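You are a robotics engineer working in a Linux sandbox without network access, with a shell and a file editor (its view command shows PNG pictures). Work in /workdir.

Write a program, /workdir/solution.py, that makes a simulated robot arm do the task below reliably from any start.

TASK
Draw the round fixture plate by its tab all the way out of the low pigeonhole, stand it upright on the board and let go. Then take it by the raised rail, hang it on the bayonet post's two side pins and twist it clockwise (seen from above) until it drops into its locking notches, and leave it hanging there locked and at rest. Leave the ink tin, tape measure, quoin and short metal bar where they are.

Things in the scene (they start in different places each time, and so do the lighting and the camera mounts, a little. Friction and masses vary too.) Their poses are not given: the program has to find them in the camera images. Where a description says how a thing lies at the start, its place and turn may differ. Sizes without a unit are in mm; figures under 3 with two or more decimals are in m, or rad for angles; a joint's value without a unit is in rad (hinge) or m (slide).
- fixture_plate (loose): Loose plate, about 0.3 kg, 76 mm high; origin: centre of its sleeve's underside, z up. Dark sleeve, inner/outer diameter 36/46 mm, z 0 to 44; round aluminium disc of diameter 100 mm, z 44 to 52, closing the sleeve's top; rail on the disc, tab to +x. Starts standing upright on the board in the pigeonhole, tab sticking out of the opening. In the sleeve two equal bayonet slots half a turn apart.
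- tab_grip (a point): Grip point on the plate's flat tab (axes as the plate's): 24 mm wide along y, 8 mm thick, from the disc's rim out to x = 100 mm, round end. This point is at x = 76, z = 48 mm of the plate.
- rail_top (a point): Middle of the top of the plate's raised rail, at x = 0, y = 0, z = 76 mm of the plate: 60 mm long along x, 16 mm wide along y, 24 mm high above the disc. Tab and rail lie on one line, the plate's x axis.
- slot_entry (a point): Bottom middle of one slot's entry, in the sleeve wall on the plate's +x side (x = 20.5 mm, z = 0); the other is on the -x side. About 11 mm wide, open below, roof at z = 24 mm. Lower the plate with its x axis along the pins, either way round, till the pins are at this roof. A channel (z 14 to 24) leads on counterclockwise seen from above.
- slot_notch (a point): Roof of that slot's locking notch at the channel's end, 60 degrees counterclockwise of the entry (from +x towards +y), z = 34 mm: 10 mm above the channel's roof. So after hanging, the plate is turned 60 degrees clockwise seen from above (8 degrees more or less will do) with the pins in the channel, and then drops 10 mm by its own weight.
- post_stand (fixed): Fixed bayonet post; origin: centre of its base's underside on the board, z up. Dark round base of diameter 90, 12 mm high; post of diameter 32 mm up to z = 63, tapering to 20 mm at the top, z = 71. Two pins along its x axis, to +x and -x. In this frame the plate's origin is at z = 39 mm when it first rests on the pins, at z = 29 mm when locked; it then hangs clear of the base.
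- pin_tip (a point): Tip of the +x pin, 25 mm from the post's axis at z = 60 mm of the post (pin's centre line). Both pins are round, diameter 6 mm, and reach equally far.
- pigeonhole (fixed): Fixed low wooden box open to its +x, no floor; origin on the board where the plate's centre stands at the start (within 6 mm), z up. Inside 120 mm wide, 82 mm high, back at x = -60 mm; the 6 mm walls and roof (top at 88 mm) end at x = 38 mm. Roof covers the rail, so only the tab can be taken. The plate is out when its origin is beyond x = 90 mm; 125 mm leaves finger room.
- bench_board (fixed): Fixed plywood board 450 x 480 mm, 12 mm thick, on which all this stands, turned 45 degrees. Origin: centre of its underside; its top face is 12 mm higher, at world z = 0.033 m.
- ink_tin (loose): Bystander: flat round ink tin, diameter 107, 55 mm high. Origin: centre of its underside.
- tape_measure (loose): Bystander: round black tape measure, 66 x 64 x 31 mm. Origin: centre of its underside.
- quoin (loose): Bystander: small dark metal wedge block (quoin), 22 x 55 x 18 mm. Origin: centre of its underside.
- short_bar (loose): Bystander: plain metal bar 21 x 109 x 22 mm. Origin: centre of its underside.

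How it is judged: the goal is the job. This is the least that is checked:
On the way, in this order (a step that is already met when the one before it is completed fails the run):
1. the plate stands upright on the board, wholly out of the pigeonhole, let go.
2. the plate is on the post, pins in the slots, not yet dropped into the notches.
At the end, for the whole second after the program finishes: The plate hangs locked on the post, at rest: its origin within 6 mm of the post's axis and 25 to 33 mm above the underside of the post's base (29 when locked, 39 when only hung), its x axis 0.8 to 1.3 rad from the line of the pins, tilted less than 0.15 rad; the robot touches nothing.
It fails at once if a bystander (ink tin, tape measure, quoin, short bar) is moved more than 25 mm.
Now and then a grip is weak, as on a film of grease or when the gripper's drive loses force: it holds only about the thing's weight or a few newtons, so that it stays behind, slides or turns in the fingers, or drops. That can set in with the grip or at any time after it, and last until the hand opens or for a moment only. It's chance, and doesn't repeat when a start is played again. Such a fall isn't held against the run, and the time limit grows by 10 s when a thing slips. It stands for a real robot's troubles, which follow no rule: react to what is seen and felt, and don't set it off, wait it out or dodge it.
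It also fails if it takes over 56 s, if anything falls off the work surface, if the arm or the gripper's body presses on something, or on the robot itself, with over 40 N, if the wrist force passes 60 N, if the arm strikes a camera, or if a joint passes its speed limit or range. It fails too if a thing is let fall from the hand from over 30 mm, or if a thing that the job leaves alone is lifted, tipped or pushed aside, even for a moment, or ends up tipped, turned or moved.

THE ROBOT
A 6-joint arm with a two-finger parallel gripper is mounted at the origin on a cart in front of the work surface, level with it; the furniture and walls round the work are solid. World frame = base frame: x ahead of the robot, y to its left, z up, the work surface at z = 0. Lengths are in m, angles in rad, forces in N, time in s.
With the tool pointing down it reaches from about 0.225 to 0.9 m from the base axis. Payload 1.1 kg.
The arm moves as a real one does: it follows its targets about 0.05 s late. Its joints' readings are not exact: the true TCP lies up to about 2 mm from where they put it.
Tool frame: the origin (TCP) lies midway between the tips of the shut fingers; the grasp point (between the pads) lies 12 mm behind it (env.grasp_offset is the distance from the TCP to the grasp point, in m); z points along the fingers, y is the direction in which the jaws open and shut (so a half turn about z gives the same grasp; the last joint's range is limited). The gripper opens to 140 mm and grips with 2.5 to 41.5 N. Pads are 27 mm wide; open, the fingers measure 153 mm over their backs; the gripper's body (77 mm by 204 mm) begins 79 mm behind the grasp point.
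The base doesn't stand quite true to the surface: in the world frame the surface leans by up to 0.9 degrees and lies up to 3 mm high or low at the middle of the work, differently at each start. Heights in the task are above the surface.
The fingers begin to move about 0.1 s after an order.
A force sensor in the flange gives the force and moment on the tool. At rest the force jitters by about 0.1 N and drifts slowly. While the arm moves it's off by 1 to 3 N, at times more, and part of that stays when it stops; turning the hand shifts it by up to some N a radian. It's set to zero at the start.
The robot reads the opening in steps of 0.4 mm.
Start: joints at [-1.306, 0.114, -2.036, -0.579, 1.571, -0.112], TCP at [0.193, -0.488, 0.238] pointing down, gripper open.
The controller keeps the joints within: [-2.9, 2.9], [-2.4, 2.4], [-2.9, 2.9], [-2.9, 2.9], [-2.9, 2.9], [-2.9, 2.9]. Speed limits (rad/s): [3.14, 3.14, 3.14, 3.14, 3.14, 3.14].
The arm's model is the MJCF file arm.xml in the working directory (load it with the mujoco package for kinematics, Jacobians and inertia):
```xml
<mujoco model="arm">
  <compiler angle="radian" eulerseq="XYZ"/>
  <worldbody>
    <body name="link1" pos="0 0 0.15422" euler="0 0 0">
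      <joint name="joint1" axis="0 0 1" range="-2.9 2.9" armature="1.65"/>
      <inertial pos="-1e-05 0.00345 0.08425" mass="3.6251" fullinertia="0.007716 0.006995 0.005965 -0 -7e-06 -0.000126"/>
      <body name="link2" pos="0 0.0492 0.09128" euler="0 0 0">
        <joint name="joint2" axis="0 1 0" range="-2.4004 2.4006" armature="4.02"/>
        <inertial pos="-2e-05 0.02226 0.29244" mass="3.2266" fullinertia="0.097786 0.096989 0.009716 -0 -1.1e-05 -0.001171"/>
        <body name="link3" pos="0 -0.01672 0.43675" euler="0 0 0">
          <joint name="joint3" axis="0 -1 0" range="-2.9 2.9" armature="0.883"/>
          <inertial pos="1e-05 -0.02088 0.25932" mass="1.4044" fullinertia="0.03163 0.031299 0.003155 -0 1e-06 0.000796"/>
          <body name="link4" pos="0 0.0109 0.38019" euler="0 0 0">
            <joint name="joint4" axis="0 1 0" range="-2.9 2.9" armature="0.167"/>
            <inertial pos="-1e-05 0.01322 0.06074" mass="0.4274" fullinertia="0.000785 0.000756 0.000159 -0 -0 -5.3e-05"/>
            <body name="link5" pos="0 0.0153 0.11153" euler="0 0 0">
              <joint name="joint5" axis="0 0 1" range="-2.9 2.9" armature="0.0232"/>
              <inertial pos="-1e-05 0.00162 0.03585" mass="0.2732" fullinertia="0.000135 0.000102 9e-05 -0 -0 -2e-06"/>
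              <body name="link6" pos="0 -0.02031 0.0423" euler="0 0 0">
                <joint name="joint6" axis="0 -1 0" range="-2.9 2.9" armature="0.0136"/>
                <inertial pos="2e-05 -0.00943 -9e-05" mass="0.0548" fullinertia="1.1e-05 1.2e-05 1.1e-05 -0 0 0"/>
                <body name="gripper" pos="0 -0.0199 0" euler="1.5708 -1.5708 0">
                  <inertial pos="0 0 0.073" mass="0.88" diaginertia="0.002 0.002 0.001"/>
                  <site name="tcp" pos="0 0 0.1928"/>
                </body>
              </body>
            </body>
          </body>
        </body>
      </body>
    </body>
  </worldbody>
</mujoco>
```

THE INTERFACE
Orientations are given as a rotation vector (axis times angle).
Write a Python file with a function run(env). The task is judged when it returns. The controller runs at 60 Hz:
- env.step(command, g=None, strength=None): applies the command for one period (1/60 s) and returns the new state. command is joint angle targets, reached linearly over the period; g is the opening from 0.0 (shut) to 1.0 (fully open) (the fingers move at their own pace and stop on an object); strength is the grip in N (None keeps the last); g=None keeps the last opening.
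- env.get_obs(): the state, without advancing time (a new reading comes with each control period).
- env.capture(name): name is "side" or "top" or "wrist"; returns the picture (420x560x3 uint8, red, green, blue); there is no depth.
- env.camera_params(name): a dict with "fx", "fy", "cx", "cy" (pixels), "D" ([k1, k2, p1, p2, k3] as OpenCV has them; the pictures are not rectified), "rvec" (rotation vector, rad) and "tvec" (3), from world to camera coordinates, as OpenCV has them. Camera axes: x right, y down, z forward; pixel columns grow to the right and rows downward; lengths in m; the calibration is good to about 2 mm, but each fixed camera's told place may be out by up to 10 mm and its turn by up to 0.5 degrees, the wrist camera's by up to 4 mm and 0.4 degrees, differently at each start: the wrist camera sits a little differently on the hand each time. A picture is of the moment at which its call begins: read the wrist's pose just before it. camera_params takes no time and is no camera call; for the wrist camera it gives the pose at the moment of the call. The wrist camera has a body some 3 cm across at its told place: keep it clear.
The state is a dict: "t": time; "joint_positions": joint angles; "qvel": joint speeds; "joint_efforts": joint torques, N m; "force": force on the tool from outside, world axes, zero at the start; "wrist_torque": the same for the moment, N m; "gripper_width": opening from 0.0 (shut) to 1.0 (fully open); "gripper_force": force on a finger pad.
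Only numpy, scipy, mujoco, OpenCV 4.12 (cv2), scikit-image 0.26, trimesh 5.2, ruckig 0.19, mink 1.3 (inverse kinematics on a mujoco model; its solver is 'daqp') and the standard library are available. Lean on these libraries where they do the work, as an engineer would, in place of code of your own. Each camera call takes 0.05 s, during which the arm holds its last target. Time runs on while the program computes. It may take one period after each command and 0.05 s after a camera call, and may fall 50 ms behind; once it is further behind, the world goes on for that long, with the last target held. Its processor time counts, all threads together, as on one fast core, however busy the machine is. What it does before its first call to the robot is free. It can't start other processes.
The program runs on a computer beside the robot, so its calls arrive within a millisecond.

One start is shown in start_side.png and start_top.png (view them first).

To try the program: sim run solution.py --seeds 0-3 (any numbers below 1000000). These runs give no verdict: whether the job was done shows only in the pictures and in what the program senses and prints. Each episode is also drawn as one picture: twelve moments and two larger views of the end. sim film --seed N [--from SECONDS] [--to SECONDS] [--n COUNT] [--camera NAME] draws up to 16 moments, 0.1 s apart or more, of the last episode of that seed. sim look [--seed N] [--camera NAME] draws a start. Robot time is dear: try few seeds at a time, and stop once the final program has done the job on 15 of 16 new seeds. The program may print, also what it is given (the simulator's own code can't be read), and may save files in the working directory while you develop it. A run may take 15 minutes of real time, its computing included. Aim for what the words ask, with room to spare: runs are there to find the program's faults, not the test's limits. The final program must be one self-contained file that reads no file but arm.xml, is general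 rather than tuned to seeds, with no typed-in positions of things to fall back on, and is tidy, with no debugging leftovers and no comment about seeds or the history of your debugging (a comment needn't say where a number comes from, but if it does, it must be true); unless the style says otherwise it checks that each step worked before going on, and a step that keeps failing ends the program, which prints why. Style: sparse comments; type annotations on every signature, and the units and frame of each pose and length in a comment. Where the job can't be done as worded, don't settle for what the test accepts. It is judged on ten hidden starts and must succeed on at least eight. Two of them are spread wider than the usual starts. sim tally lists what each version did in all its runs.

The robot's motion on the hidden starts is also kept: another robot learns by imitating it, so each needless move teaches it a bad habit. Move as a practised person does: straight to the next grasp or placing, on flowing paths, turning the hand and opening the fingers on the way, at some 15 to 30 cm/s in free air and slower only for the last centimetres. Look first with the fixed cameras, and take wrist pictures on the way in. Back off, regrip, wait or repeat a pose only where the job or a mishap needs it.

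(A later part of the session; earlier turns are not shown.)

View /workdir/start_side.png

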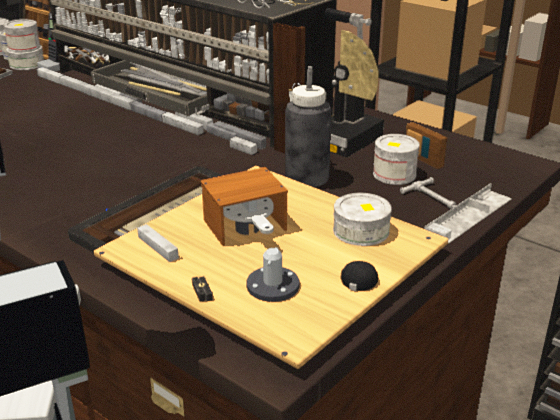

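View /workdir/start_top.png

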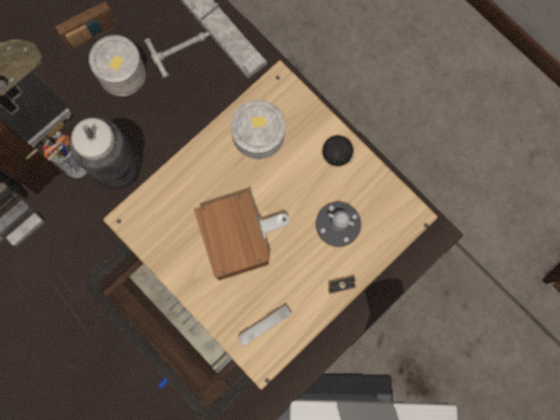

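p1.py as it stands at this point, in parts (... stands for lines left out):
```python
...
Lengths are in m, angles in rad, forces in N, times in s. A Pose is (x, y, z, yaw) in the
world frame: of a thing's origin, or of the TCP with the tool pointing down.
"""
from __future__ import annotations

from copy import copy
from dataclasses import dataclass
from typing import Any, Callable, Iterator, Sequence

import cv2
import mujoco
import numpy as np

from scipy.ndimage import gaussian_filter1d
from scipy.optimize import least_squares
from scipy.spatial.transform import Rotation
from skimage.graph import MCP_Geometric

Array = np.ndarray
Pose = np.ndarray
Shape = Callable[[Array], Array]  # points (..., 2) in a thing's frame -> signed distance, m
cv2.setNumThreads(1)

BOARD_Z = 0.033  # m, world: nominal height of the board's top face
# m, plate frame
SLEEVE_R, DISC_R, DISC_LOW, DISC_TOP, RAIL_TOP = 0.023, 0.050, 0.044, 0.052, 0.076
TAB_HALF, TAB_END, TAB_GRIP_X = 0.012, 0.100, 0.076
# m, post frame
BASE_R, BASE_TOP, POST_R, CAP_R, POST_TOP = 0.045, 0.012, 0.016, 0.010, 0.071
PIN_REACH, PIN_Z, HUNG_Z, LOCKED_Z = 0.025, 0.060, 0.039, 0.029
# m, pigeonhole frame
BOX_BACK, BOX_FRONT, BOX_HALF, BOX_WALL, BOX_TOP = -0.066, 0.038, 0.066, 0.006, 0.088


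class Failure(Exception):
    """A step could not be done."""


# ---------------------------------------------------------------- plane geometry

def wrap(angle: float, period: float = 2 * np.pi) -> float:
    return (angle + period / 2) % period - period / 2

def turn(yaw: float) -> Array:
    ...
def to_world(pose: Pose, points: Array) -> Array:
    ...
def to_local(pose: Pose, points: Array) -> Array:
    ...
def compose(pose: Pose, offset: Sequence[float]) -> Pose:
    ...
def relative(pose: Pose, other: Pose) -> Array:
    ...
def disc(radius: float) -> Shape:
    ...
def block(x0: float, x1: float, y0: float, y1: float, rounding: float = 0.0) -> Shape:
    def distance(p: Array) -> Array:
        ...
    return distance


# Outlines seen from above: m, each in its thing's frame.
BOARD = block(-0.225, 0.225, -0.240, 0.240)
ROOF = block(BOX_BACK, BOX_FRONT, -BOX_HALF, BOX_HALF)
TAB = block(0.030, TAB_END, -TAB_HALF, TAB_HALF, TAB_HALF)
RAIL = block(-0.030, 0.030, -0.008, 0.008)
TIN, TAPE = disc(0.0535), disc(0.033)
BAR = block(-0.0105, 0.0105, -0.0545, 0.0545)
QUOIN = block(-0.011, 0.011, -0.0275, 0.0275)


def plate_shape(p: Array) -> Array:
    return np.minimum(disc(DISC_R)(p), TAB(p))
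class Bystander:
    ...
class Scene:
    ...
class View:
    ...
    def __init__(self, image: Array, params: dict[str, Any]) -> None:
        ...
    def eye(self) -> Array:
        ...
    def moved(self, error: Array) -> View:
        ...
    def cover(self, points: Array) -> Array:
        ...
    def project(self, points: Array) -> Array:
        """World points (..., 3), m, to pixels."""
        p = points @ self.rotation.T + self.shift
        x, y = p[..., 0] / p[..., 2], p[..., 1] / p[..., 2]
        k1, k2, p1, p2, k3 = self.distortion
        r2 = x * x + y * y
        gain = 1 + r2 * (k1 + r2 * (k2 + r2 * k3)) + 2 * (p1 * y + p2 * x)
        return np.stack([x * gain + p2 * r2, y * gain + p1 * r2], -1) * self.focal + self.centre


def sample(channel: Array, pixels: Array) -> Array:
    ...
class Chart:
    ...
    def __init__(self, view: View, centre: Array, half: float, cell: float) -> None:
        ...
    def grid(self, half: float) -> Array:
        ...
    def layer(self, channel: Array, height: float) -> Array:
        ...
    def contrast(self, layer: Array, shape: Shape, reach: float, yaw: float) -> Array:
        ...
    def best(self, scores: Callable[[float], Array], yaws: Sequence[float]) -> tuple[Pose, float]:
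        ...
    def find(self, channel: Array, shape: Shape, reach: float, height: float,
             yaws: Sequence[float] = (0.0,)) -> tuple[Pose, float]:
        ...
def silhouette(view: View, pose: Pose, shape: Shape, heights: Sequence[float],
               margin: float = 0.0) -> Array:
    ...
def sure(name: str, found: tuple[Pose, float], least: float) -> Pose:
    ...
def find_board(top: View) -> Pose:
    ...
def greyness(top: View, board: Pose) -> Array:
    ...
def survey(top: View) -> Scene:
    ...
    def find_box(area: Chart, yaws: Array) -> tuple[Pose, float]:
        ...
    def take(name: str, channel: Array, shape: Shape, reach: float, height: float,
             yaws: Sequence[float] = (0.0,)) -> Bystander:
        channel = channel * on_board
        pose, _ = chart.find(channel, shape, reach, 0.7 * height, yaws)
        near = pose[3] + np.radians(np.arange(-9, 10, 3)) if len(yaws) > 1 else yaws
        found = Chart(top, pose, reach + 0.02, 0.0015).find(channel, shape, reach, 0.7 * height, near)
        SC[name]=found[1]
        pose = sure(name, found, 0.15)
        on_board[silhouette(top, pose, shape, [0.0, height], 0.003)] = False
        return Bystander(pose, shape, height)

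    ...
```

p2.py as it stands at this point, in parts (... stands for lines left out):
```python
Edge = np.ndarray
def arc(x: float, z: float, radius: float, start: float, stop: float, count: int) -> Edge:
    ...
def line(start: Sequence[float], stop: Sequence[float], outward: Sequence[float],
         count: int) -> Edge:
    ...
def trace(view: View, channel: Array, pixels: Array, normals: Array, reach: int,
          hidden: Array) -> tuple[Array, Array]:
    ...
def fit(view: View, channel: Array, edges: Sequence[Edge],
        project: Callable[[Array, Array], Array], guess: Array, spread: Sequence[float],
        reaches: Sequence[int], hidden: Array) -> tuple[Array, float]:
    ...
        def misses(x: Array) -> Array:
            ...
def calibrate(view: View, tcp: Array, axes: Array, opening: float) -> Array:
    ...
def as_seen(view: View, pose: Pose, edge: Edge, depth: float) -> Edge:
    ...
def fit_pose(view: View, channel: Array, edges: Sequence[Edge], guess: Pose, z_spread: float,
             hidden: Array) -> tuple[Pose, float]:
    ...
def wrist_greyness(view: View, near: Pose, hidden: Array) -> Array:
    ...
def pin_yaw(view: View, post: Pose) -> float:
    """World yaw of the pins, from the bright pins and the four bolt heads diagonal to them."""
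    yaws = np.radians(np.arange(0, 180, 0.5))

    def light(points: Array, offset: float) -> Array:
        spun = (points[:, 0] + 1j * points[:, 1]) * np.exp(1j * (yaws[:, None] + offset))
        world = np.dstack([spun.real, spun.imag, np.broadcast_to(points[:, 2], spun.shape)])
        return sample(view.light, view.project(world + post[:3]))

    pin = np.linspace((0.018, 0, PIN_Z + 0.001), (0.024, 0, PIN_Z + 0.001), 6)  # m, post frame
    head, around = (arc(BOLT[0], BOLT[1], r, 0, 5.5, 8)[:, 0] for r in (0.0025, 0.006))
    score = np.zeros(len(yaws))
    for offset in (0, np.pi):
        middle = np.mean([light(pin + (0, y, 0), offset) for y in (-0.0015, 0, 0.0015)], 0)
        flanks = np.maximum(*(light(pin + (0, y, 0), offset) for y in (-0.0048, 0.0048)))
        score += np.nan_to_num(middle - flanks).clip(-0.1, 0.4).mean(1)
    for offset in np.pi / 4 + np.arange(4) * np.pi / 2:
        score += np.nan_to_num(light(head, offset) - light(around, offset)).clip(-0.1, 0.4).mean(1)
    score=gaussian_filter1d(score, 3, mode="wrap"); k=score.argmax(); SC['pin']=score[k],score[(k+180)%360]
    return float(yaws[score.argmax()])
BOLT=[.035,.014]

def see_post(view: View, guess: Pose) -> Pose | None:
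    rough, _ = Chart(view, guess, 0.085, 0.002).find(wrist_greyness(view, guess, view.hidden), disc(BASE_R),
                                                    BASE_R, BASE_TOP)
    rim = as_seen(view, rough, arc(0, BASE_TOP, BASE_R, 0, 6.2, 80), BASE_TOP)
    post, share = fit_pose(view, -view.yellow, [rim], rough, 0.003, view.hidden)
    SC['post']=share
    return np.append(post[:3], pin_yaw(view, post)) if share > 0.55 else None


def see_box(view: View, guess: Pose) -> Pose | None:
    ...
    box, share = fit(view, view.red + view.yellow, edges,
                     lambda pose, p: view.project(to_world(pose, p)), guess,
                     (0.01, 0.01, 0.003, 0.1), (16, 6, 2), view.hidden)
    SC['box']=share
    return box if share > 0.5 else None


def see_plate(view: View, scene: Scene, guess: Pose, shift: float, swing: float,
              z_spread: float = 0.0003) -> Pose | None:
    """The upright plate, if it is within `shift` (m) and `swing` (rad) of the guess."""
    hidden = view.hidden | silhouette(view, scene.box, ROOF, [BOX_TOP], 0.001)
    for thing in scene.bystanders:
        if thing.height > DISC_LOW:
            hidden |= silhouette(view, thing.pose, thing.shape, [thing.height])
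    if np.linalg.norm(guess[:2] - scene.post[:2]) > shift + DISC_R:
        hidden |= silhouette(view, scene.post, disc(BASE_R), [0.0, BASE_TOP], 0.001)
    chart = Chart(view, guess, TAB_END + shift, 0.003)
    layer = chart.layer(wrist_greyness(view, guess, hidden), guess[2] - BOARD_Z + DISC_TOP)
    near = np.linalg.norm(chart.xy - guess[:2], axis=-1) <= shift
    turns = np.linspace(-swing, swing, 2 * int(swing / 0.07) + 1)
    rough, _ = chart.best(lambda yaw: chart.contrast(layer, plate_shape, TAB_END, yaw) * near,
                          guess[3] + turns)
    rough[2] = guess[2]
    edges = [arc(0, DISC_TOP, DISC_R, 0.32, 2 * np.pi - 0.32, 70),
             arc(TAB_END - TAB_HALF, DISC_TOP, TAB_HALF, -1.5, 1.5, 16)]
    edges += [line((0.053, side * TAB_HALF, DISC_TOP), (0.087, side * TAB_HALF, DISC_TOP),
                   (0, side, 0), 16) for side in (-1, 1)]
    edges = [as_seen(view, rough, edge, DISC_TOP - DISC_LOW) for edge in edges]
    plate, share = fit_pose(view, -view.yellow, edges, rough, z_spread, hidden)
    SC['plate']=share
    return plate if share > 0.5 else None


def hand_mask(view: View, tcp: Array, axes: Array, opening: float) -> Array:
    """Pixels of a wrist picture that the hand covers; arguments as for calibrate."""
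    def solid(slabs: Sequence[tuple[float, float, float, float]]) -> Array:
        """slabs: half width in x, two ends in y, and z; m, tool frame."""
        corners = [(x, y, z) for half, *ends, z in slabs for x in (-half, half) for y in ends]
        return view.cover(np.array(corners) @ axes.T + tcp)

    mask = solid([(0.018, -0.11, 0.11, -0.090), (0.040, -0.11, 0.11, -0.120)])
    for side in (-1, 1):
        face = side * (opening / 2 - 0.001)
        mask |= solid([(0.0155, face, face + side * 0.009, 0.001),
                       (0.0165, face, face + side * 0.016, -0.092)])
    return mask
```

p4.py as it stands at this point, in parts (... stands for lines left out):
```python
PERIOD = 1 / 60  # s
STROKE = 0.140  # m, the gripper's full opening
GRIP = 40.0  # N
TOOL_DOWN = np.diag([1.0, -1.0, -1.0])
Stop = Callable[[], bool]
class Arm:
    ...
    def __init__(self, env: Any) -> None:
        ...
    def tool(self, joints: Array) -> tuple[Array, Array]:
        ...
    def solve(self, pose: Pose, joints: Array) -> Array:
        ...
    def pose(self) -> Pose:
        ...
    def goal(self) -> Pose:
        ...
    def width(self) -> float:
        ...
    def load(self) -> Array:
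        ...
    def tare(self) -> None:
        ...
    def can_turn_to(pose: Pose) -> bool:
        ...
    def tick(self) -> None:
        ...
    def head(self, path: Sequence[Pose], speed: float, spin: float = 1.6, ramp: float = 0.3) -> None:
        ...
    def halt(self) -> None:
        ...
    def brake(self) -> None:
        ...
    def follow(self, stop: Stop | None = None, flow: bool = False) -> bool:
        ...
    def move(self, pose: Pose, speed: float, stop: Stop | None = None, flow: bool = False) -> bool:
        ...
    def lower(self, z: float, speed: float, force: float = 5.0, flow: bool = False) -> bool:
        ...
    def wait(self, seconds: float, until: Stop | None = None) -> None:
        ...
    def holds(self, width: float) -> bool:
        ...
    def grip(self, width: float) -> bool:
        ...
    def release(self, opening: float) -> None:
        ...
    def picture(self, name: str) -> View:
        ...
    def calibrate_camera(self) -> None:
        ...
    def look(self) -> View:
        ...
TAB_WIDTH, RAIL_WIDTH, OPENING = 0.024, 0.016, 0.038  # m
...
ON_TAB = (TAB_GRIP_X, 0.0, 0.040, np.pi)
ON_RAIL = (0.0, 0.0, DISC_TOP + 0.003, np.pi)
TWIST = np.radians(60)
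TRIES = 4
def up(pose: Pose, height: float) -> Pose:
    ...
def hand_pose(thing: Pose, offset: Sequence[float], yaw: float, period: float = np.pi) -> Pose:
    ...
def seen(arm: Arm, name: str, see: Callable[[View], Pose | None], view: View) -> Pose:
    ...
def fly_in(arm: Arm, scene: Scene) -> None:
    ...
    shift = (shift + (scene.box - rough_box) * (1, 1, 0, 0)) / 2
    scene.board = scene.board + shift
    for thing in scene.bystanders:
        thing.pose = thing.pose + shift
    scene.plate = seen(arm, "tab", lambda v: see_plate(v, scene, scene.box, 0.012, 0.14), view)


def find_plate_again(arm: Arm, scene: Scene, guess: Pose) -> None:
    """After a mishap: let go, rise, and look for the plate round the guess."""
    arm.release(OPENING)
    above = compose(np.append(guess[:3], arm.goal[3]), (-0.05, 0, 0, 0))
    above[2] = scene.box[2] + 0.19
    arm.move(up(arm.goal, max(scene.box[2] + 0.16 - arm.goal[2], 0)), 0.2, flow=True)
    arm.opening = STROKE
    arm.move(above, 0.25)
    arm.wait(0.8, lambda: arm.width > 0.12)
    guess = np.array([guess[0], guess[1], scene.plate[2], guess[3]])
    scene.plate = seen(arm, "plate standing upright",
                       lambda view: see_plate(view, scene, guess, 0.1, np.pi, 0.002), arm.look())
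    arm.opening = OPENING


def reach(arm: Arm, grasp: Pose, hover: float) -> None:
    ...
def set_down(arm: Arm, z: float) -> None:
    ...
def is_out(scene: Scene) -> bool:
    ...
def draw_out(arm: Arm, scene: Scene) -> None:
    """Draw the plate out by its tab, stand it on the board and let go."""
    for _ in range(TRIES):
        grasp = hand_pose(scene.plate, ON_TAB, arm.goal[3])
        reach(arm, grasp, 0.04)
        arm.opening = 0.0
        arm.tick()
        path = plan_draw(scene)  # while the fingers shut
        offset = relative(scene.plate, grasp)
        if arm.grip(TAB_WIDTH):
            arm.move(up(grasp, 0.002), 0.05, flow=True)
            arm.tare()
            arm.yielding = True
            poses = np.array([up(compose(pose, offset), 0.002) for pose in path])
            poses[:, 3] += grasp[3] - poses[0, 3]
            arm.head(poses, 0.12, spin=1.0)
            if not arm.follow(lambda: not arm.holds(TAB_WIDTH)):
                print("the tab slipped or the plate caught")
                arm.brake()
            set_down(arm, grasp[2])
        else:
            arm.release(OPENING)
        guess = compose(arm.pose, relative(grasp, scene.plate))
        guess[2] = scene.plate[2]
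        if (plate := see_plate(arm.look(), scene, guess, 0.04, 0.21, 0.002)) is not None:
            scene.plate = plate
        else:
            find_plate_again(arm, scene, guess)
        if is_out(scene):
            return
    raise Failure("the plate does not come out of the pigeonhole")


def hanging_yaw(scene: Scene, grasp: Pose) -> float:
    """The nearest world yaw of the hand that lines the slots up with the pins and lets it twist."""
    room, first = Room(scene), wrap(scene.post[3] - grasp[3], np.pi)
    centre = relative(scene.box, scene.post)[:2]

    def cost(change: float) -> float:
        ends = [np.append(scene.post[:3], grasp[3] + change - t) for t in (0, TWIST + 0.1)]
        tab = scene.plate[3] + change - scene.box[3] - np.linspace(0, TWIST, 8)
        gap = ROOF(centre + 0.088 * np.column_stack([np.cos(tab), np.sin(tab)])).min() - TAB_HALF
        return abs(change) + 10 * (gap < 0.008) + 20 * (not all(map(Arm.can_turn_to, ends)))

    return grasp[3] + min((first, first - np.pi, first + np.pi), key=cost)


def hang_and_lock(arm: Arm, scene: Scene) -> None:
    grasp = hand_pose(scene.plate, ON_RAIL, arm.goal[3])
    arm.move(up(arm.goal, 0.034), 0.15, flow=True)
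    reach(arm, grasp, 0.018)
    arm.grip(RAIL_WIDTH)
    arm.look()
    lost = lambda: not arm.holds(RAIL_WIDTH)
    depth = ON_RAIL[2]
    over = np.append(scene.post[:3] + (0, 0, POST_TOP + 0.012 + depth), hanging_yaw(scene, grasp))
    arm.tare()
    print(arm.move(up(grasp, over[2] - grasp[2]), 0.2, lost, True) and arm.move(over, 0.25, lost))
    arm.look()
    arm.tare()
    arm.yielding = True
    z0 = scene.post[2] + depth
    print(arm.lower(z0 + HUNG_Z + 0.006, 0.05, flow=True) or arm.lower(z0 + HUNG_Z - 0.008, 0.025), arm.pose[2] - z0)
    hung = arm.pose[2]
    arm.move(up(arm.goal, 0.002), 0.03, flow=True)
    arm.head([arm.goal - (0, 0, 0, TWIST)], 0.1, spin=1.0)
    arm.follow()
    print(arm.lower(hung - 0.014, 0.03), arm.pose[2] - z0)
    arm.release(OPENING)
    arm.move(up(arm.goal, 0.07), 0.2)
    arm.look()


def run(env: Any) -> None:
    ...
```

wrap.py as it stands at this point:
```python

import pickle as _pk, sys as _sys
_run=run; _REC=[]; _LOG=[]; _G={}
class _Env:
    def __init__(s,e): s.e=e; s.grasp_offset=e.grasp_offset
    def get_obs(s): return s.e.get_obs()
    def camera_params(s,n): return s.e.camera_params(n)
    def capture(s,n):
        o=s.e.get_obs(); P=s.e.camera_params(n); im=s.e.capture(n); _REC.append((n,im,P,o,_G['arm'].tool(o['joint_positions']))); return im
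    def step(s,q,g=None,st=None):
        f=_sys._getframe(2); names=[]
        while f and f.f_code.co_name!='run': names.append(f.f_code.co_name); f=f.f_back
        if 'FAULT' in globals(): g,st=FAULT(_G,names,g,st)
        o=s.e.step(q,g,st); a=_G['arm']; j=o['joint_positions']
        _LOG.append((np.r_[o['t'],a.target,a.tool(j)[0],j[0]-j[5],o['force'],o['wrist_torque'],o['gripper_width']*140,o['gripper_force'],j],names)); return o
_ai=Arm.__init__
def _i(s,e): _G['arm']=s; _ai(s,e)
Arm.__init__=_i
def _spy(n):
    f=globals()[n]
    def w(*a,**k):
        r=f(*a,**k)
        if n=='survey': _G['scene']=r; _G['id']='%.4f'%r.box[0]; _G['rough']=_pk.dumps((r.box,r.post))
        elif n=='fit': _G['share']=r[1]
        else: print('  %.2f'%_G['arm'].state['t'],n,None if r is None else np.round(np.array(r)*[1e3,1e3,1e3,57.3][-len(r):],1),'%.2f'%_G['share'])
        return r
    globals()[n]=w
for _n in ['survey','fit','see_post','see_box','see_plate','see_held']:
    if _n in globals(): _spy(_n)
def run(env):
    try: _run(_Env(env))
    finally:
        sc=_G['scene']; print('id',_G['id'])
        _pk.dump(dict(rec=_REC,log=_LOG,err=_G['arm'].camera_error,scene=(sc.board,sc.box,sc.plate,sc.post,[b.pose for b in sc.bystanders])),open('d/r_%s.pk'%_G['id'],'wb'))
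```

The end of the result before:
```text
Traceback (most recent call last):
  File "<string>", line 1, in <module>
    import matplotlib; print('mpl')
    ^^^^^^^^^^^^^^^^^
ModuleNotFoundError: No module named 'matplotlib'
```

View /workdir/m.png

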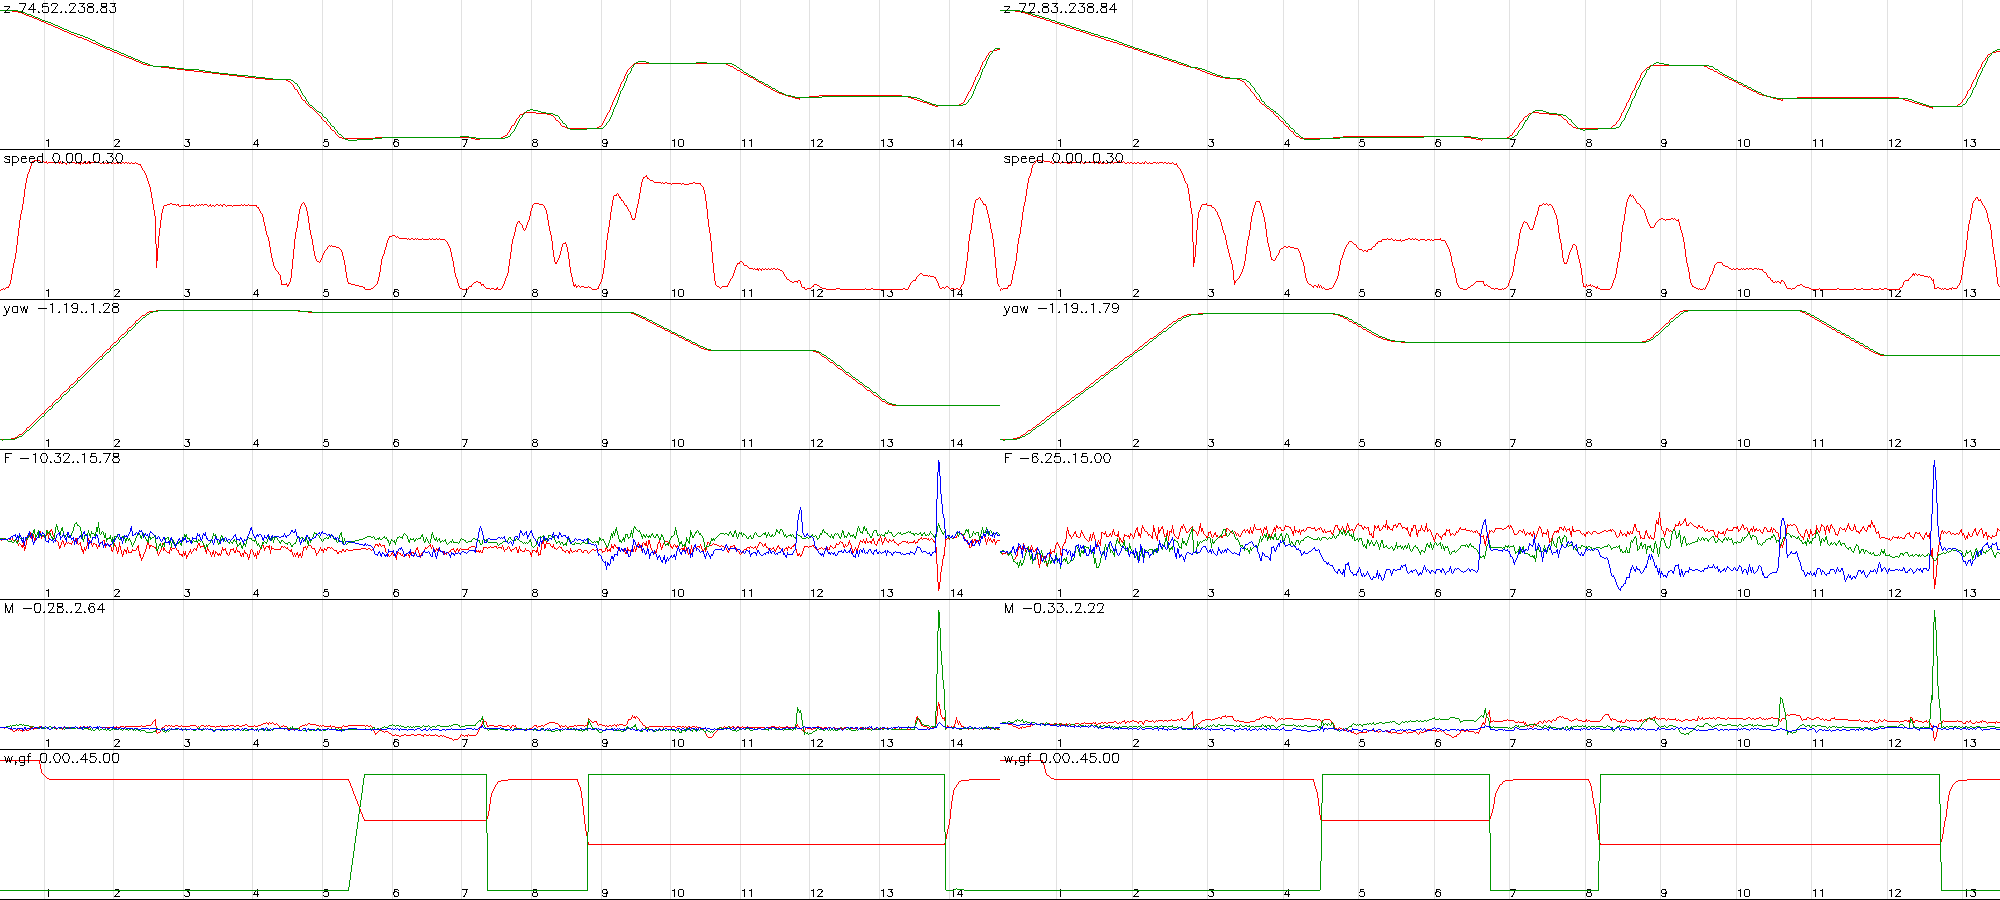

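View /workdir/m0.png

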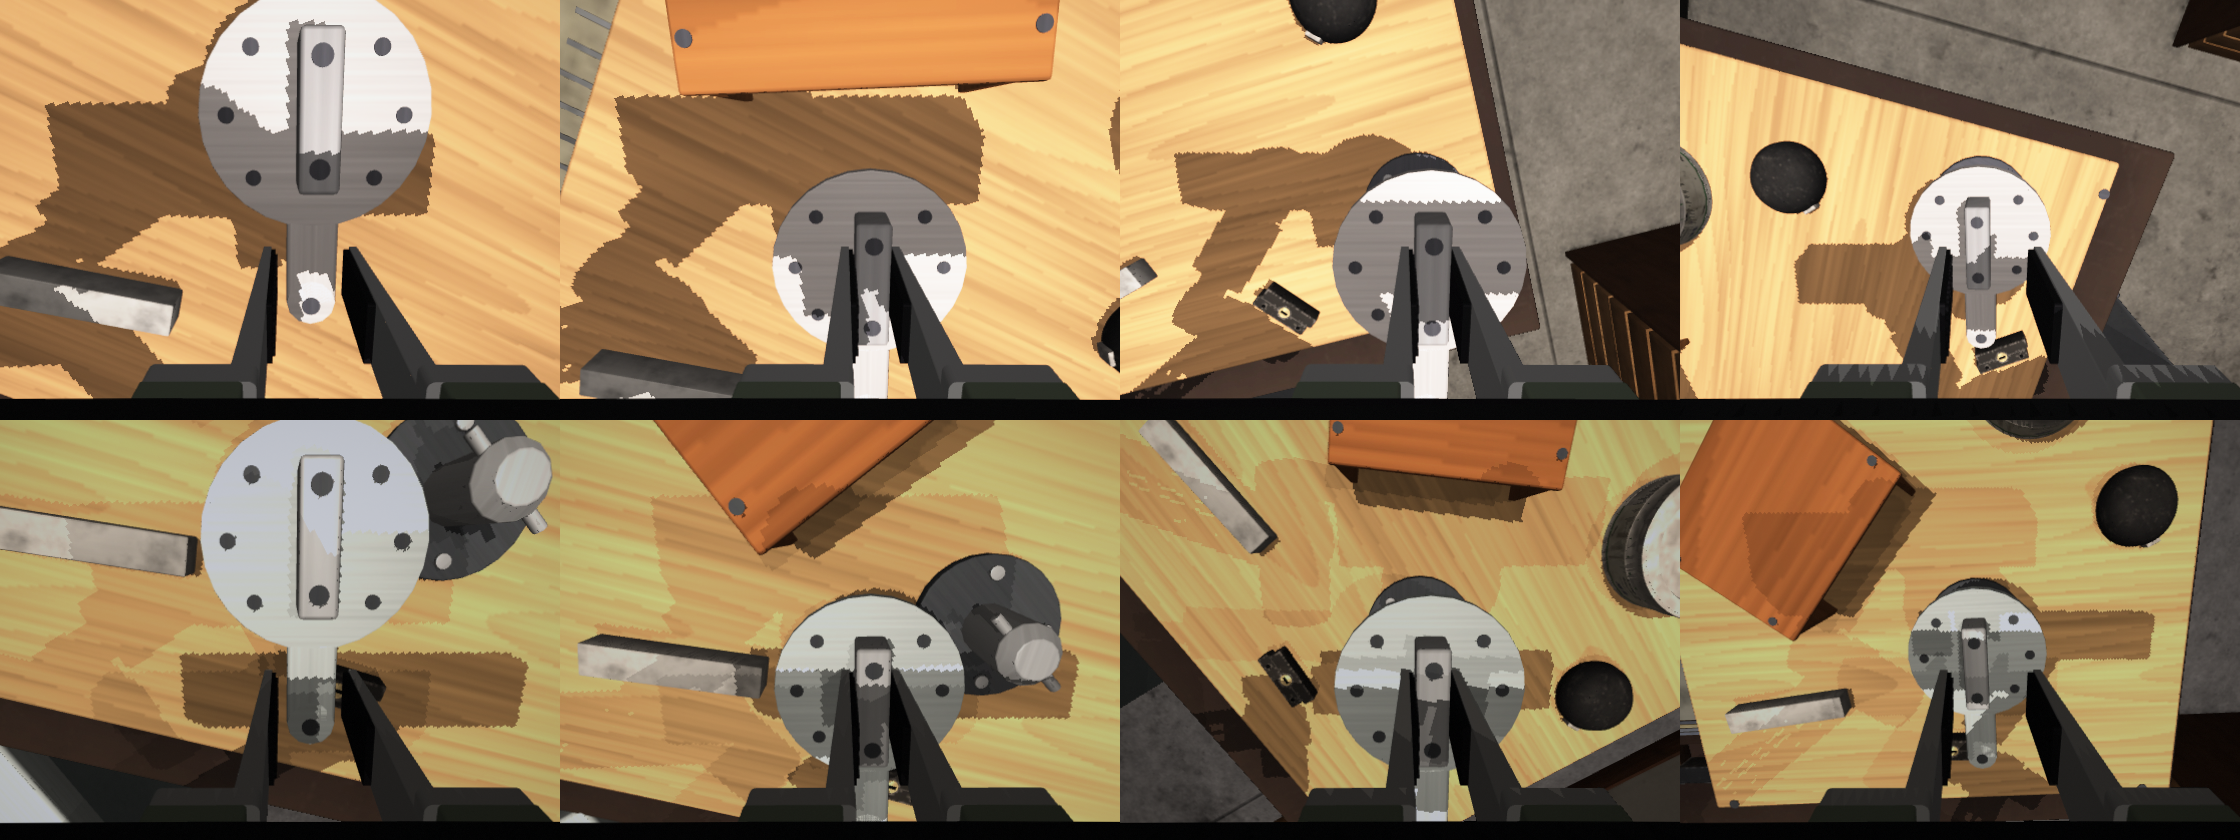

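```bash
cd /workdir; cat > lib.py <<'E'
exec(''.join(open(f'p{i}.py').read() for i in (1,2,3,4)))
import pickle,time,glob
np.set_printoptions(precision=2,suppress=True,linewidth=150)
def load(i):
    d=pickle.load(open(f'd/r_{i}.pk','rb')); bd,box,pl,post,by=d['scene']
    sc=Scene(bd,box,pl,post,[Bystander(p,a,h) for p,a,h in zip(by,(TIN,TAPE,BAR,QUOIN),(.055,.031,.022,.018))]); V=[]
    for n,im,P,o,(p,r) in d['rec']:
        v=View(im,P)
        if n=='wrist': v=v.moved(d['err']); v.hidden=hand_mask(v,p,r,o['gripper_width']*.14)
        j=o['joint_positions']; v.hand=np.r_[p,j[0]-j[5]]; v.im=im[...,::-1].copy(); v.t=o['t']; V.append(v)
    return d,sc,V
def overlay(v,sc):
    im=v.im.copy()
    for m in [silhouette(v,b.pose,b.shape,[0,b.height]) for b in sc.bystanders]+[v.hidden]:
        cv2.drawContours(im,cv2.findContours(m.astype(np.uint8),0,1)[0],-1,(255,0,0),1)
    return im
E
cat > t6.py <<'E'
exec(open('lib.py').read())
d,sc,V=load('0.4857'); v=V[4]
g=Chart(v,sc.plate,.11,.00025).grid(.11)
for z in (.052,.076):
    A=np.nan_to_num(sample(v.light,v.project(to_world(sc.plate,np.dstack([g,np.full(g.shape[:2],z)])))))
    bh=cv2.morphologyEx(A,cv2.MORPH_BLACKHAT,np.ones((45,45)))
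    n,l,st,c=cv2.connectedComponentsWithStats(((bh>.4)&((plate_shape(g) if z<.06 else RAIL(g))<-.002)).astype(np.uint8))
    for k in range(1,n):
        if st[k,4]>300: p=g[l==k].mean(0)*1e3; print(z,p,np.hypot(*p).round(1),np.sqrt(st[k,4]/np.pi)*.25)
d2,s2,V2=load('0.5265')
cv2.imwrite('m.png',np.hstack([overlay(V[2],sc),overlay(V[3],sc),overlay(V2[2],s2)]))
E
python3 t6.py
```

View /workdir/m.png

```text
0.052 [ 0.53 -7.13] 7.2 6.104273179616882
0.052 [-27.22  27.12] 38.4 3.582159584215095
0.052 [-27.12 -27.16] 38.4 3.5035446316498424
0.052 [-23.42   2.52] 23.6 4.720348719413148
0.052 [ -0.04 -38.35] 38.4 3.5458765494951643
0.052 [ 0.03 38.6 ] 38.6 3.742410318509555
0.052 [24.13  2.61] 24.3 4.808040711568258
0.052 [ 27.27 -27.02] 38.4 3.601545204768291
0.052 [27.07 27.35] 38.5 3.5904805236128943
0.052 [91.34  0.27] 91.3 4.652426491681278
0.076 [-20.49   0.1 ] 20.5 4.03898275150059
0.076 [20.2   0.21] 20.2 4.10009034828276
```

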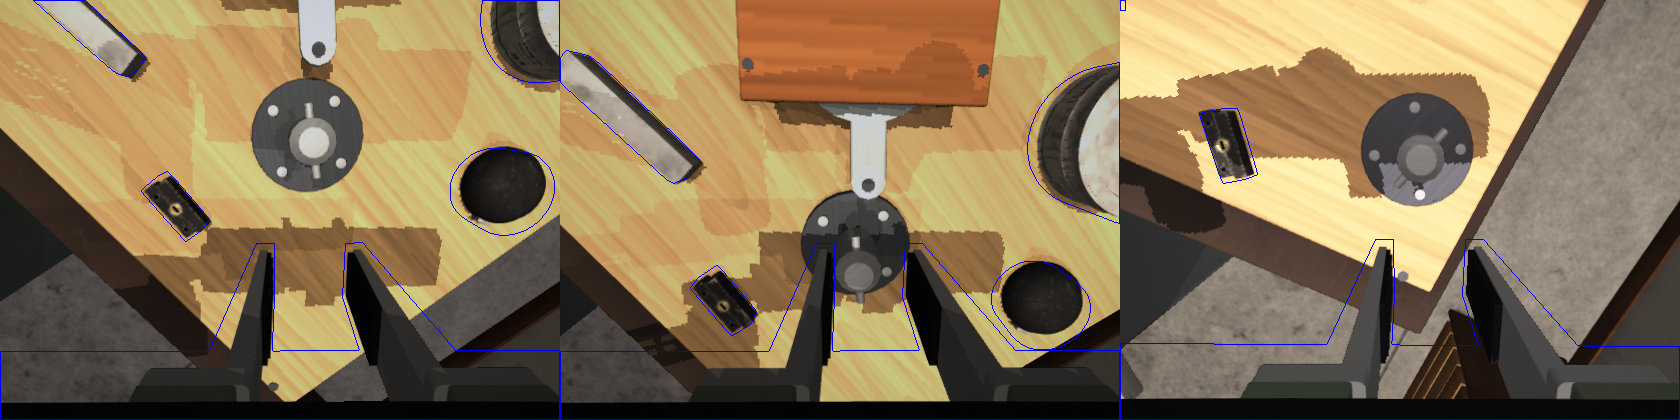

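```bash
cd /workdir; python3 - <<'E'
s=open('p1.py').read()
s=s.replace("x, y = p[..., 0] / p[..., 2], p[..., 1] / p[..., 2]","depth = np.maximum(p[..., 2], 0.02)\n        x, y = p[..., 0] / depth, p[..., 1] / depth")
s=s.replace("        SC[name]=found[1]\n","").replace("SC={}\n","").replace("RAIL = block(-0.030, 0.030, -0.008, 0.008)\n","").replace("import numpy as np\n\n","import numpy as np\n")
s=s.replace("# m, post frame\n",'''# The plate's dark round marks: x, y, z and radius; m, plate frame.
MARKS = np.array([*((0.038 * np.cos(a), 0.038 * np.sin(a), DISC_TOP, 0.0035)
                    for a in np.radians([45, 90, 135, -45, -90, -135])),
                  (-0.020, 0, RAIL_TOP, 0.004), (0.020, 0, RAIL_TOP, 0.004),
                  (0.090, 0, DISC_TOP, 0.0045)])
# m, post frame
''',1).replace("POST_R, CAP_R, POST_TOP = 0.045, 0.012, 0.016, 0.010, 0.071","POST_R, POST_TOP = 0.045, 0.012, 0.016, 0.071\nBOLT_CIRCLE_R, BOLT_TOP = 0.035, 0.014")
s=s.replace('''    """A step could not be done."""
''','''    """The job cannot go on."""


class Mishap(Exception):
    """A step went wrong and can be tried again."""
''')
open('p1.py','w').write(s)

s=open('p2.py').read()
import re
s=s.replace('''    score=gaussian_filter1d(score, 3, mode="wrap"); k=score.argmax(); SC['pin']=score[k],score[(k+180)%360]
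    return float(yaws[score.argmax()])
BOLT=[.035,.014]
''','''    return float(yaws[gaussian_filter1d(score, 3, mode="wrap").argmax()])

''').replace("BOLT[0], BOLT[1]","BOLT_CIRCLE_R, BOLT_TOP")
s=re.sub(r"    SC\[.*\n","",s)
s=s.replace("    rim = as_seen(view, rough, arc(0, BASE_TOP, BASE_R,","    # Against the bright board the dark base looks a little smaller than it is.\n    rim = as_seen(view, rough, arc(0, BASE_TOP, BASE_R - 0.0004,")
a=s.index('def see_plate'); b=s.index('def hand_mask')
s=s[:a]+'''def spot_plate(view: View, scene: Scene, guess: Pose, shift: float,
               swing: float) -> tuple[Pose, Array]:
    """The plate's rough pose within `shift` (m) and `swing` (rad) of the guess; pixels to ignore."""
    hidden = view.hidden | silhouette(view, scene.box, ROOF, [BOX_TOP], 0.001)
    for thing in scene.bystanders:
        if thing.height > DISC_LOW:
            hidden |= silhouette(view, thing.pose, thing.shape, [thing.height])
    if np.linalg.norm(guess[:2] - scene.post[:2]) > shift + TAB_END:
        hidden |= silhouette(view, scene.post, disc(BASE_R), [0.0, BASE_TOP], 0.001)
    chart = Chart(view, guess, TAB_END + shift, 0.003)
    layer = chart.layer(wrist_greyness(view, guess, hidden), guess[2] - BOARD_Z + DISC_TOP)
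    near = np.linalg.norm(chart.xy - guess[:2], axis=-1) <= shift
    yaws = guess[3] + np.linspace(-swing, swing, 2 * round(swing / 0.07) + 1)
    rough, _ = chart.best(lambda yaw: chart.contrast(layer, plate_shape, TAB_END, yaw) * near, yaws)
    rough[2] = guess[2]
    return rough, hidden


def see_outline(view: View, rough: Pose, hidden: Array) -> Pose | None:
    """The pose of the plate standing on the board, of which the tab alone need be in sight."""
    edges = [arc(0, DISC_TOP, DISC_R, 0.32, 2 * np.pi - 0.32, 70),
             arc(TAB_END - TAB_HALF, DISC_TOP, TAB_HALF, -1.5, 1.5, 16)]
    edges += [line((0.053, side * TAB_HALF, DISC_TOP), (0.087, side * TAB_HALF, DISC_TOP),
                   (0, side, 0), 16) for side in (-1, 1)]
    edges = [as_seen(view, rough, edge, DISC_TOP - DISC_LOW) for edge in edges]
    plate, share = fit_pose(view, -view.yellow, edges, rough, 0.0003, hidden)
    return plate if share > 0.5 else None


def leaning(pose: Pose, lean: Array, points: Array) -> Array:
    """World places of plate points (n, 3), m, with the plate leant about its x and y axes (rad)."""
    return to_world(pose, points @ cv2.Rodrigues(np.append(lean, 0.0))[0].T)


def see_marks(view: View, guess: Pose, spans: Sequence[float]) -> tuple[Pose, float] | None:
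    """The plate's pose and tilt (rad), from its marks.

    They are sought within `spans` of the guess: x, y, z (m), pitch and yaw (rad), plate frame.
    """
    depth = cv2.morphologyEx(view.light, cv2.MORPH_BLACKHAT, np.ones((27, 27), np.uint8))
    darkness = cv2.GaussianBlur(np.minimum(depth, 0.6) * ~view.hidden, (0, 0), 3)
    darkness -= cv2.blur(darkness, (31, 31))
    ticks = [np.linspace(-span, span, 2 * round(span / step) + 1)
             for span, step in zip(spans, (0.002, 0.002, 0.004, 0.07, 0.04))]
    x, y, z, pitch, yaw = (grid.ravel() for grid in np.meshgrid(*ticks))
    pivot = np.array([0, 0, DISC_TOP])
    rotations = Rotation.from_euler("yz", np.column_stack([pitch, yaw])).as_matrix()
    origins = np.column_stack([x, y, z]) + pivot - rotations @ pivot
    places = MARKS[:, :3] @ rotations.swapaxes(1, 2) + origins[:, None]
    best = np.nansum(sample(darkness, view.project(to_world(guess, places))), 1).argmax()
    rough = np.append(compose(guess, (*origins[best], yaw[best])), (0, pitch[best]))

    rims = [arc(x, z, r, 0, 5.76, 12) + [(0, y, 0), (0, 0, 0)] for x, y, z, r in MARKS]
    found, share = fit(view, -view.light, rims,
                       lambda s, p: view.project(leaning(s[:4], s[4:], p)), rough,
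                       (0.01, 0.01, 0.01, 0.1, 0.1, 0.1), (5, 3, 2), view.hidden)
    return (found[:4], float(np.hypot(*found[4:]))) if share > 0.65 else None


def see_plate(view: View, scene: Scene, guess: Pose, shift: float, swing: float) -> Pose | None:
    """The free upright plate, if it is within `shift` (m) and `swing` (rad) of the guess."""
    rough, hidden = spot_plate(view, scene, guess, shift, swing)
    if ROOF(to_local(scene.box, rough[:2])) < DISC_R:
        return see_outline(view, rough, hidden)
    found = see_marks(view, rough, (0.008, 0.008, 0.016, 0.0, 0.08))
    return found[0] if found is not None and found[1] < 0.2 else None


'''+s[b:]
open('p2.py','w').write(s)

s=open('p3.py').read()
s=re.sub(r"    SC\[.*\n","",s)
s+='''

def free_place(scene: Scene, plate: Pose) -> Pose:
    """The nearest world pose, at the same height and yaw, under which the plate can stand."""
    room, local = Room(scene), relative(scene.box, plate)
    steps = (np.indices((81, 81)).reshape(2, -1).T - 40) * 0.004
    xy = local[:2] + steps
    spare = np.minimum(room.to_slide(xy, local[3]), room.to_lift(xy))
    cost = np.hypot(*steps.T) + 15 * np.maximum(0.018 - spare, 0) + (xy[:, 0] < 0.1)
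    return compose(scene.box, (*xy[cost.argmin()], *local[2:]))
'''
open('p3.py','w').write(s)

s=open('p4.py').read()
s=s.replace("    room, first = Room(scene), wrap(","    first = wrap(")
a=s.index('def find_plate_again'); b=s.index('def reach')
s=s[:a]+'''def find_plate_again(arm: Arm, scene: Scene, near: Pose) -> None:
    """After a mishap: rise and look for the plate, on the board round `near` or on the post."""
    def search(view: View) -> Pose | None:
        guess = np.array([near[0], near[1], scene.box[2], near[3]])
        plate = see_plate(view, scene, guess, 0.12, np.pi)
        for height in (HUNG_Z, POST_TOP):
            if plate is None and np.linalg.norm(near[:2] - scene.post[:2]) < 0.1:
                plate = see_plate(view, scene, up(scene.post, height - 0.005), 0.02, np.pi)
        return plate

    above = compose(np.array([near[0], near[1], scene.box[2], arm.goal[3]]), (-0.02, 0, 0.18, 0))
    arm.move(up(arm.goal, max(above[2] - 0.02 - arm.goal[2], 0)), 0.25, flow=True)
    arm.opening = 0.1
    arm.move(above, 0.25)
    arm.wait(0.6, lambda: arm.width > 0.095)
    scene.plate = seen(arm, "plate standing upright", search, arm.look())
    arm.opening = OPENING


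def check_plate(arm: Arm, scene: Scene, guess: Pose) -> None:
    """Find the plate that has just been let go."""
    if (plate := see_plate(arm.look(), scene, guess, 0.04, 0.21)) is not None:
        scene.plate = plate
    else:
        find_plate_again(arm, scene, guess)


'''+s[b:]
a=s.index('        if (plate := see_plate(arm.look(), scene, guess, 0.04, 0.21, 0.002))'); b=s.index('        if is_out(scene):')
s=s[:a]+"        check_plate(arm, scene, guess)\n"+s[b:]
a=s.index('def hang_and_lock'); b=s.index('def run(')
s=s[:a]+'''def is_hung(scene: Scene) -> bool:
    x, y, z, _ = relative(scene.post, scene.plate)
    return np.hypot(x, y) < 0.010 and z < HUNG_Z + 0.008


def is_locked(scene: Scene) -> bool:
    _, _, z, yaw = relative(scene.post, scene.plate)
    return is_hung(scene) and z < LOCKED_Z + 0.006 and abs(wrap(yaw + TWIST, np.pi)) < 0.16


class Carry:
    """The plate while the hand holds it by the rail."""

    def __init__(self, arm: Arm, scene: Scene) -> None:
        self.arm, self.scene = arm, scene
        self.grasp = hand_pose(scene.plate, ON_RAIL, arm.goal[3])
        self.offset = relative(self.grasp, scene.plate)  # the plate in the frame of the hand's pose

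    @property
    def plate(self) -> Pose:
        return compose(self.arm.pose, self.offset)

    def level(self, height: float) -> float:
        """World z (m) of the TCP with the plate's origin at `height` (m, post frame)."""
        return self.scene.post[2] + height - self.offset[2]

    def lost(self) -> bool:
        return not self.arm.holds(RAIL_WIDTH)

    def loose(self) -> bool:
        return self.lost() or self.arm.state["gripper_force"] < GRIP / 3

    def insist(self) -> None:
        if self.lost():
            raise Mishap("the rail is not between the fingers")

    def sits_level(self) -> bool:
        """Measure how the plate sits in the fingers."""
        hand, guess = self.arm.pose, self.plate
        found = see_marks(self.arm.look(), up(guess, -0.004), (0.012, 0.0, 0.016, 0.35, 0.0))
        if found is None:
            return False
        self.offset[[0, 2]] = relative(hand, found[0])[[0, 2]]
        return found[1] < 0.06

    def take(self) -> None:
        arm = self.arm
        if (rise := self.grasp[2] + 0.018 - arm.goal[2]) > 0:
            arm.move(up(arm.goal, rise), 0.15, flow=True)
        far = np.linalg.norm(relative(self.grasp, arm.goal)[[1, 3]] * (1, 0.04)) > 0.007
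        reach(arm, self.grasp, 0.05 if far else 0.018)
        arm.grip(RAIL_WIDTH)
        self.insist()

    def put_back(self, why: str) -> NoReturn:
        """Stand the plate on the board, to take a new grip."""
        arm = self.arm
        self.insist()
        if self.plate[2] - self.scene.post[2] > POST_TOP - 0.025:
            place = free_place(self.scene, compose(arm.goal, self.offset))
            arm.move(arm.goal + (place - compose(arm.goal, self.offset)), 0.2, self.lost, flow=True)
            self.insist()
        floor = self.scene.post[2] - self.offset[2]
        arm.tare()
        if not arm.lower(floor + 0.022, 0.15, flow=True):
            arm.lower(floor - 0.006, 0.04)
        raise Mishap(why)

    def bring_over_post(self) -> None:
        arm = self.arm
        over = np.append(self.scene.post[:2],
                         (self.level(POST_TOP + 0.014), hanging_yaw(self.scene, self.grasp)))
        arm.tare()

        def trouble() -> bool:
            return self.loose() or np.linalg.norm(arm.load[:2]) > 12.0

        if not arm.move(up(self.grasp, over[2] - self.grasp[2]), 0.2, trouble, flow=True):
            self.put_back("the grip on the rail is weak")
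        arm.head([over], 0.25)
        arm.follow(lambda: trouble() or len(arm.queue) <= 3)
        if len(arm.queue) > 8 or np.linalg.norm((arm.goal - over)[:2]) > 0.003:
            arm.brake()
            self.put_back("the grip on the rail gave way")
        if not self.sits_level():
            self.put_back("the plate has turned in the fingers")

    def hang(self) -> None:
        """Lower the plate until the pins meet the roof of the slots' entries."""
        arm, post = self.arm, self.scene.post
        yaw = arm.goal[3]
        for swing in (0.0, 0.1, -0.1, 0.2, -0.2):
            hand = compose(np.array([post[0], post[1], arm.goal[2], yaw + swing]),
                           (-self.offset[0], 0, 0, 0))
            arm.move(hand, 0.05, flow=True)
            arm.tare()
            arm.yielding = True
            if not arm.lower(self.level(HUNG_Z + 0.006), 0.06, force=7.0, flow=True):
                arm.lower(self.level(HUNG_Z - 0.008), 0.022)
            self.insist()
            if arm.pose[2] > self.level(HUNG_Z + 0.005):
                self.sits_level()
            if arm.pose[2] < self.level(HUNG_Z + 0.006):
                return
            arm.move(up(arm.goal, 0.005), 0.06)
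        arm.move(up(arm.goal, self.level(POST_TOP + 0.014) - arm.goal[2]), 0.15)
        self.put_back("the slots do not take the pins")

    def twist(self) -> None:
        """Turn the plate with the pins free in the channels, and let it sink into the notches."""
        arm = self.arm
        turned = wrap(self.scene.post[3] - self.plate[3] - TWIST / 2, np.pi) + TWIST / 2
        hung = arm.goal[2]
        arm.move(up(arm.goal, 0.002), 0.03, flow=True)
        arm.yielding = True
        arm.head([arm.goal - (0, 0, 0, TWIST - turned)], 0.1, spin=1.2)
        if not arm.follow(lambda: abs(arm.load[5]) > 0.5):
            arm.halt()
        arm.tare()
        if not arm.lower(hung - 0.007, 0.04, flow=True):
            arm.lower(hung - 0.014, 0.015, force=4.0)


def hang_and_lock(arm: Arm, scene: Scene) -> None:
    """Take the plate by its rail, hang it on the post, twist it and let go."""
    for _ in range(TRIES):
        carry = Carry(arm, scene)
        try:
            carry.take()
            if not is_hung(scene):
                carry.bring_over_post()
                carry.hang()
            carry.twist()
        except Mishap as mishap:
            print(f"{mishap}: trying again")
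        guess = carry.plate
        dropped = carry.lost()
        arm.release(OPENING)
        if dropped:
            find_plate_again(arm, scene, guess)
        else:
            arm.move(up(arm.goal, 0.06), 0.2)
            check_plate(arm, scene, guess)
        if is_locked(scene):
            return
    raise Failure("the plate does not lock on the post")


'''+s[b:]
open('p4.py','w').write(s)
s=open('wrap.py').read()
s=s.replace("'see_plate','see_held'","'see_outline','see_marks'").replace("        else: print(","        elif n=='see_marks' and r: print('  %.2f'%_G['arm'].state['t'],n,np.round(r[0]*[1e3,1e3,1e3,57.3],1),'tilt %.3f share %.2f'%(r[1],_G['share']),'rel post',np.round(relative(_G['scene'].post,r[0])*[1e3,1e3,1e3,57.3],1))\n        else: print(").replace("_run=run;","np.set_printoptions(suppress=True); _run=run;")
open('wrap.py','w').write(s)
E
sed -i 's/Any, Callable, Iterator, Sequence/Any, Callable, NoReturn, Sequence/' p1.py
cat > t6.py <<'E'
exec(open('lib.py').read())
_f=fit
def fit(*a):
    r=_f(*a); print('   share %.2f'%r[1],end=' '); return r
k=np.array([1e3,1e3,1e3,57.3])
for i in ('0.4857','0.5265'):
    d,sc,V=load(i); sc.post=see_post(V[2],sc.post); print(sc.post*k); print(see_plate(V[3],sc,sc.box,.012,.14)*k)
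    t=time.process_time(); p=see_plate(V[4],sc,sc.plate,.04,.21); print(p*k,time.process_time()-t)
    for v in V[5:7]:
        t=time.process_time(); p,tl=see_marks(v,compose(v.hand,(0,0,-.059,np.pi)),(0.012, 0.0, 0.016, 0.35, 0.0)); print(relative(v.hand,p)*k,tl,time.process_time()-t)
    for h in (0,.034,.066):
        t=time.process_time(); p=see_plate(V[7],sc,up(sc.post,h),.02 if h else .12,np.pi); print(p is not None and relative(sc.post,p)*k,time.process_time()-t)
E
python3 t6.py
```

```text
   share 1.00 [501.55 148.16  33.01 102.51]
   share 0.62 [488.07 296.34  34.72 277.59]
   share 0.99 [425.48 165.42  33.94 239.87] 0.04623728699999985
   share 1.00 [ -0.12  -0.17 -52.95 180.06] 0.005830793579797073 0.017374231000000018
   share 1.00 [ -0.14  -0.16 -53.07 180.1 ] 0.005314435183870053 0.017476085999999835
   share 0.39 False 0.2260206790000001
   share 1.00 [ -0.02  -2.07  29.35 123.43] 0.15568519800000002
   share 0.29 False 0.125416282
   share 1.00 [539.44   1.79  36.03  29.5 ]
   share 0.72 [519.81 384.03  36.2  251.21]
   share 1.00 [483.32 266.21  36.06 251.17] 0.030950567000000095
   share 1.00 [ -0.02  -0.06 -52.46 180.07] 0.009908110944811322 0.01576760899999985
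   share 1.00 [  0.01  -0.16 -52.25 180.07] 0.010061173307253275 0.01666716200000007
   share 1.00 [ -0.16  -1.18  29.65 121.68] 0.18469117400000012
   share 1.00 [ -0.12  -1.22  29.73 121.68] 0.12438440499999981
   share 0.98 [ -0.23  -0.96  29.91 121.76] 0.1261810299999997
```

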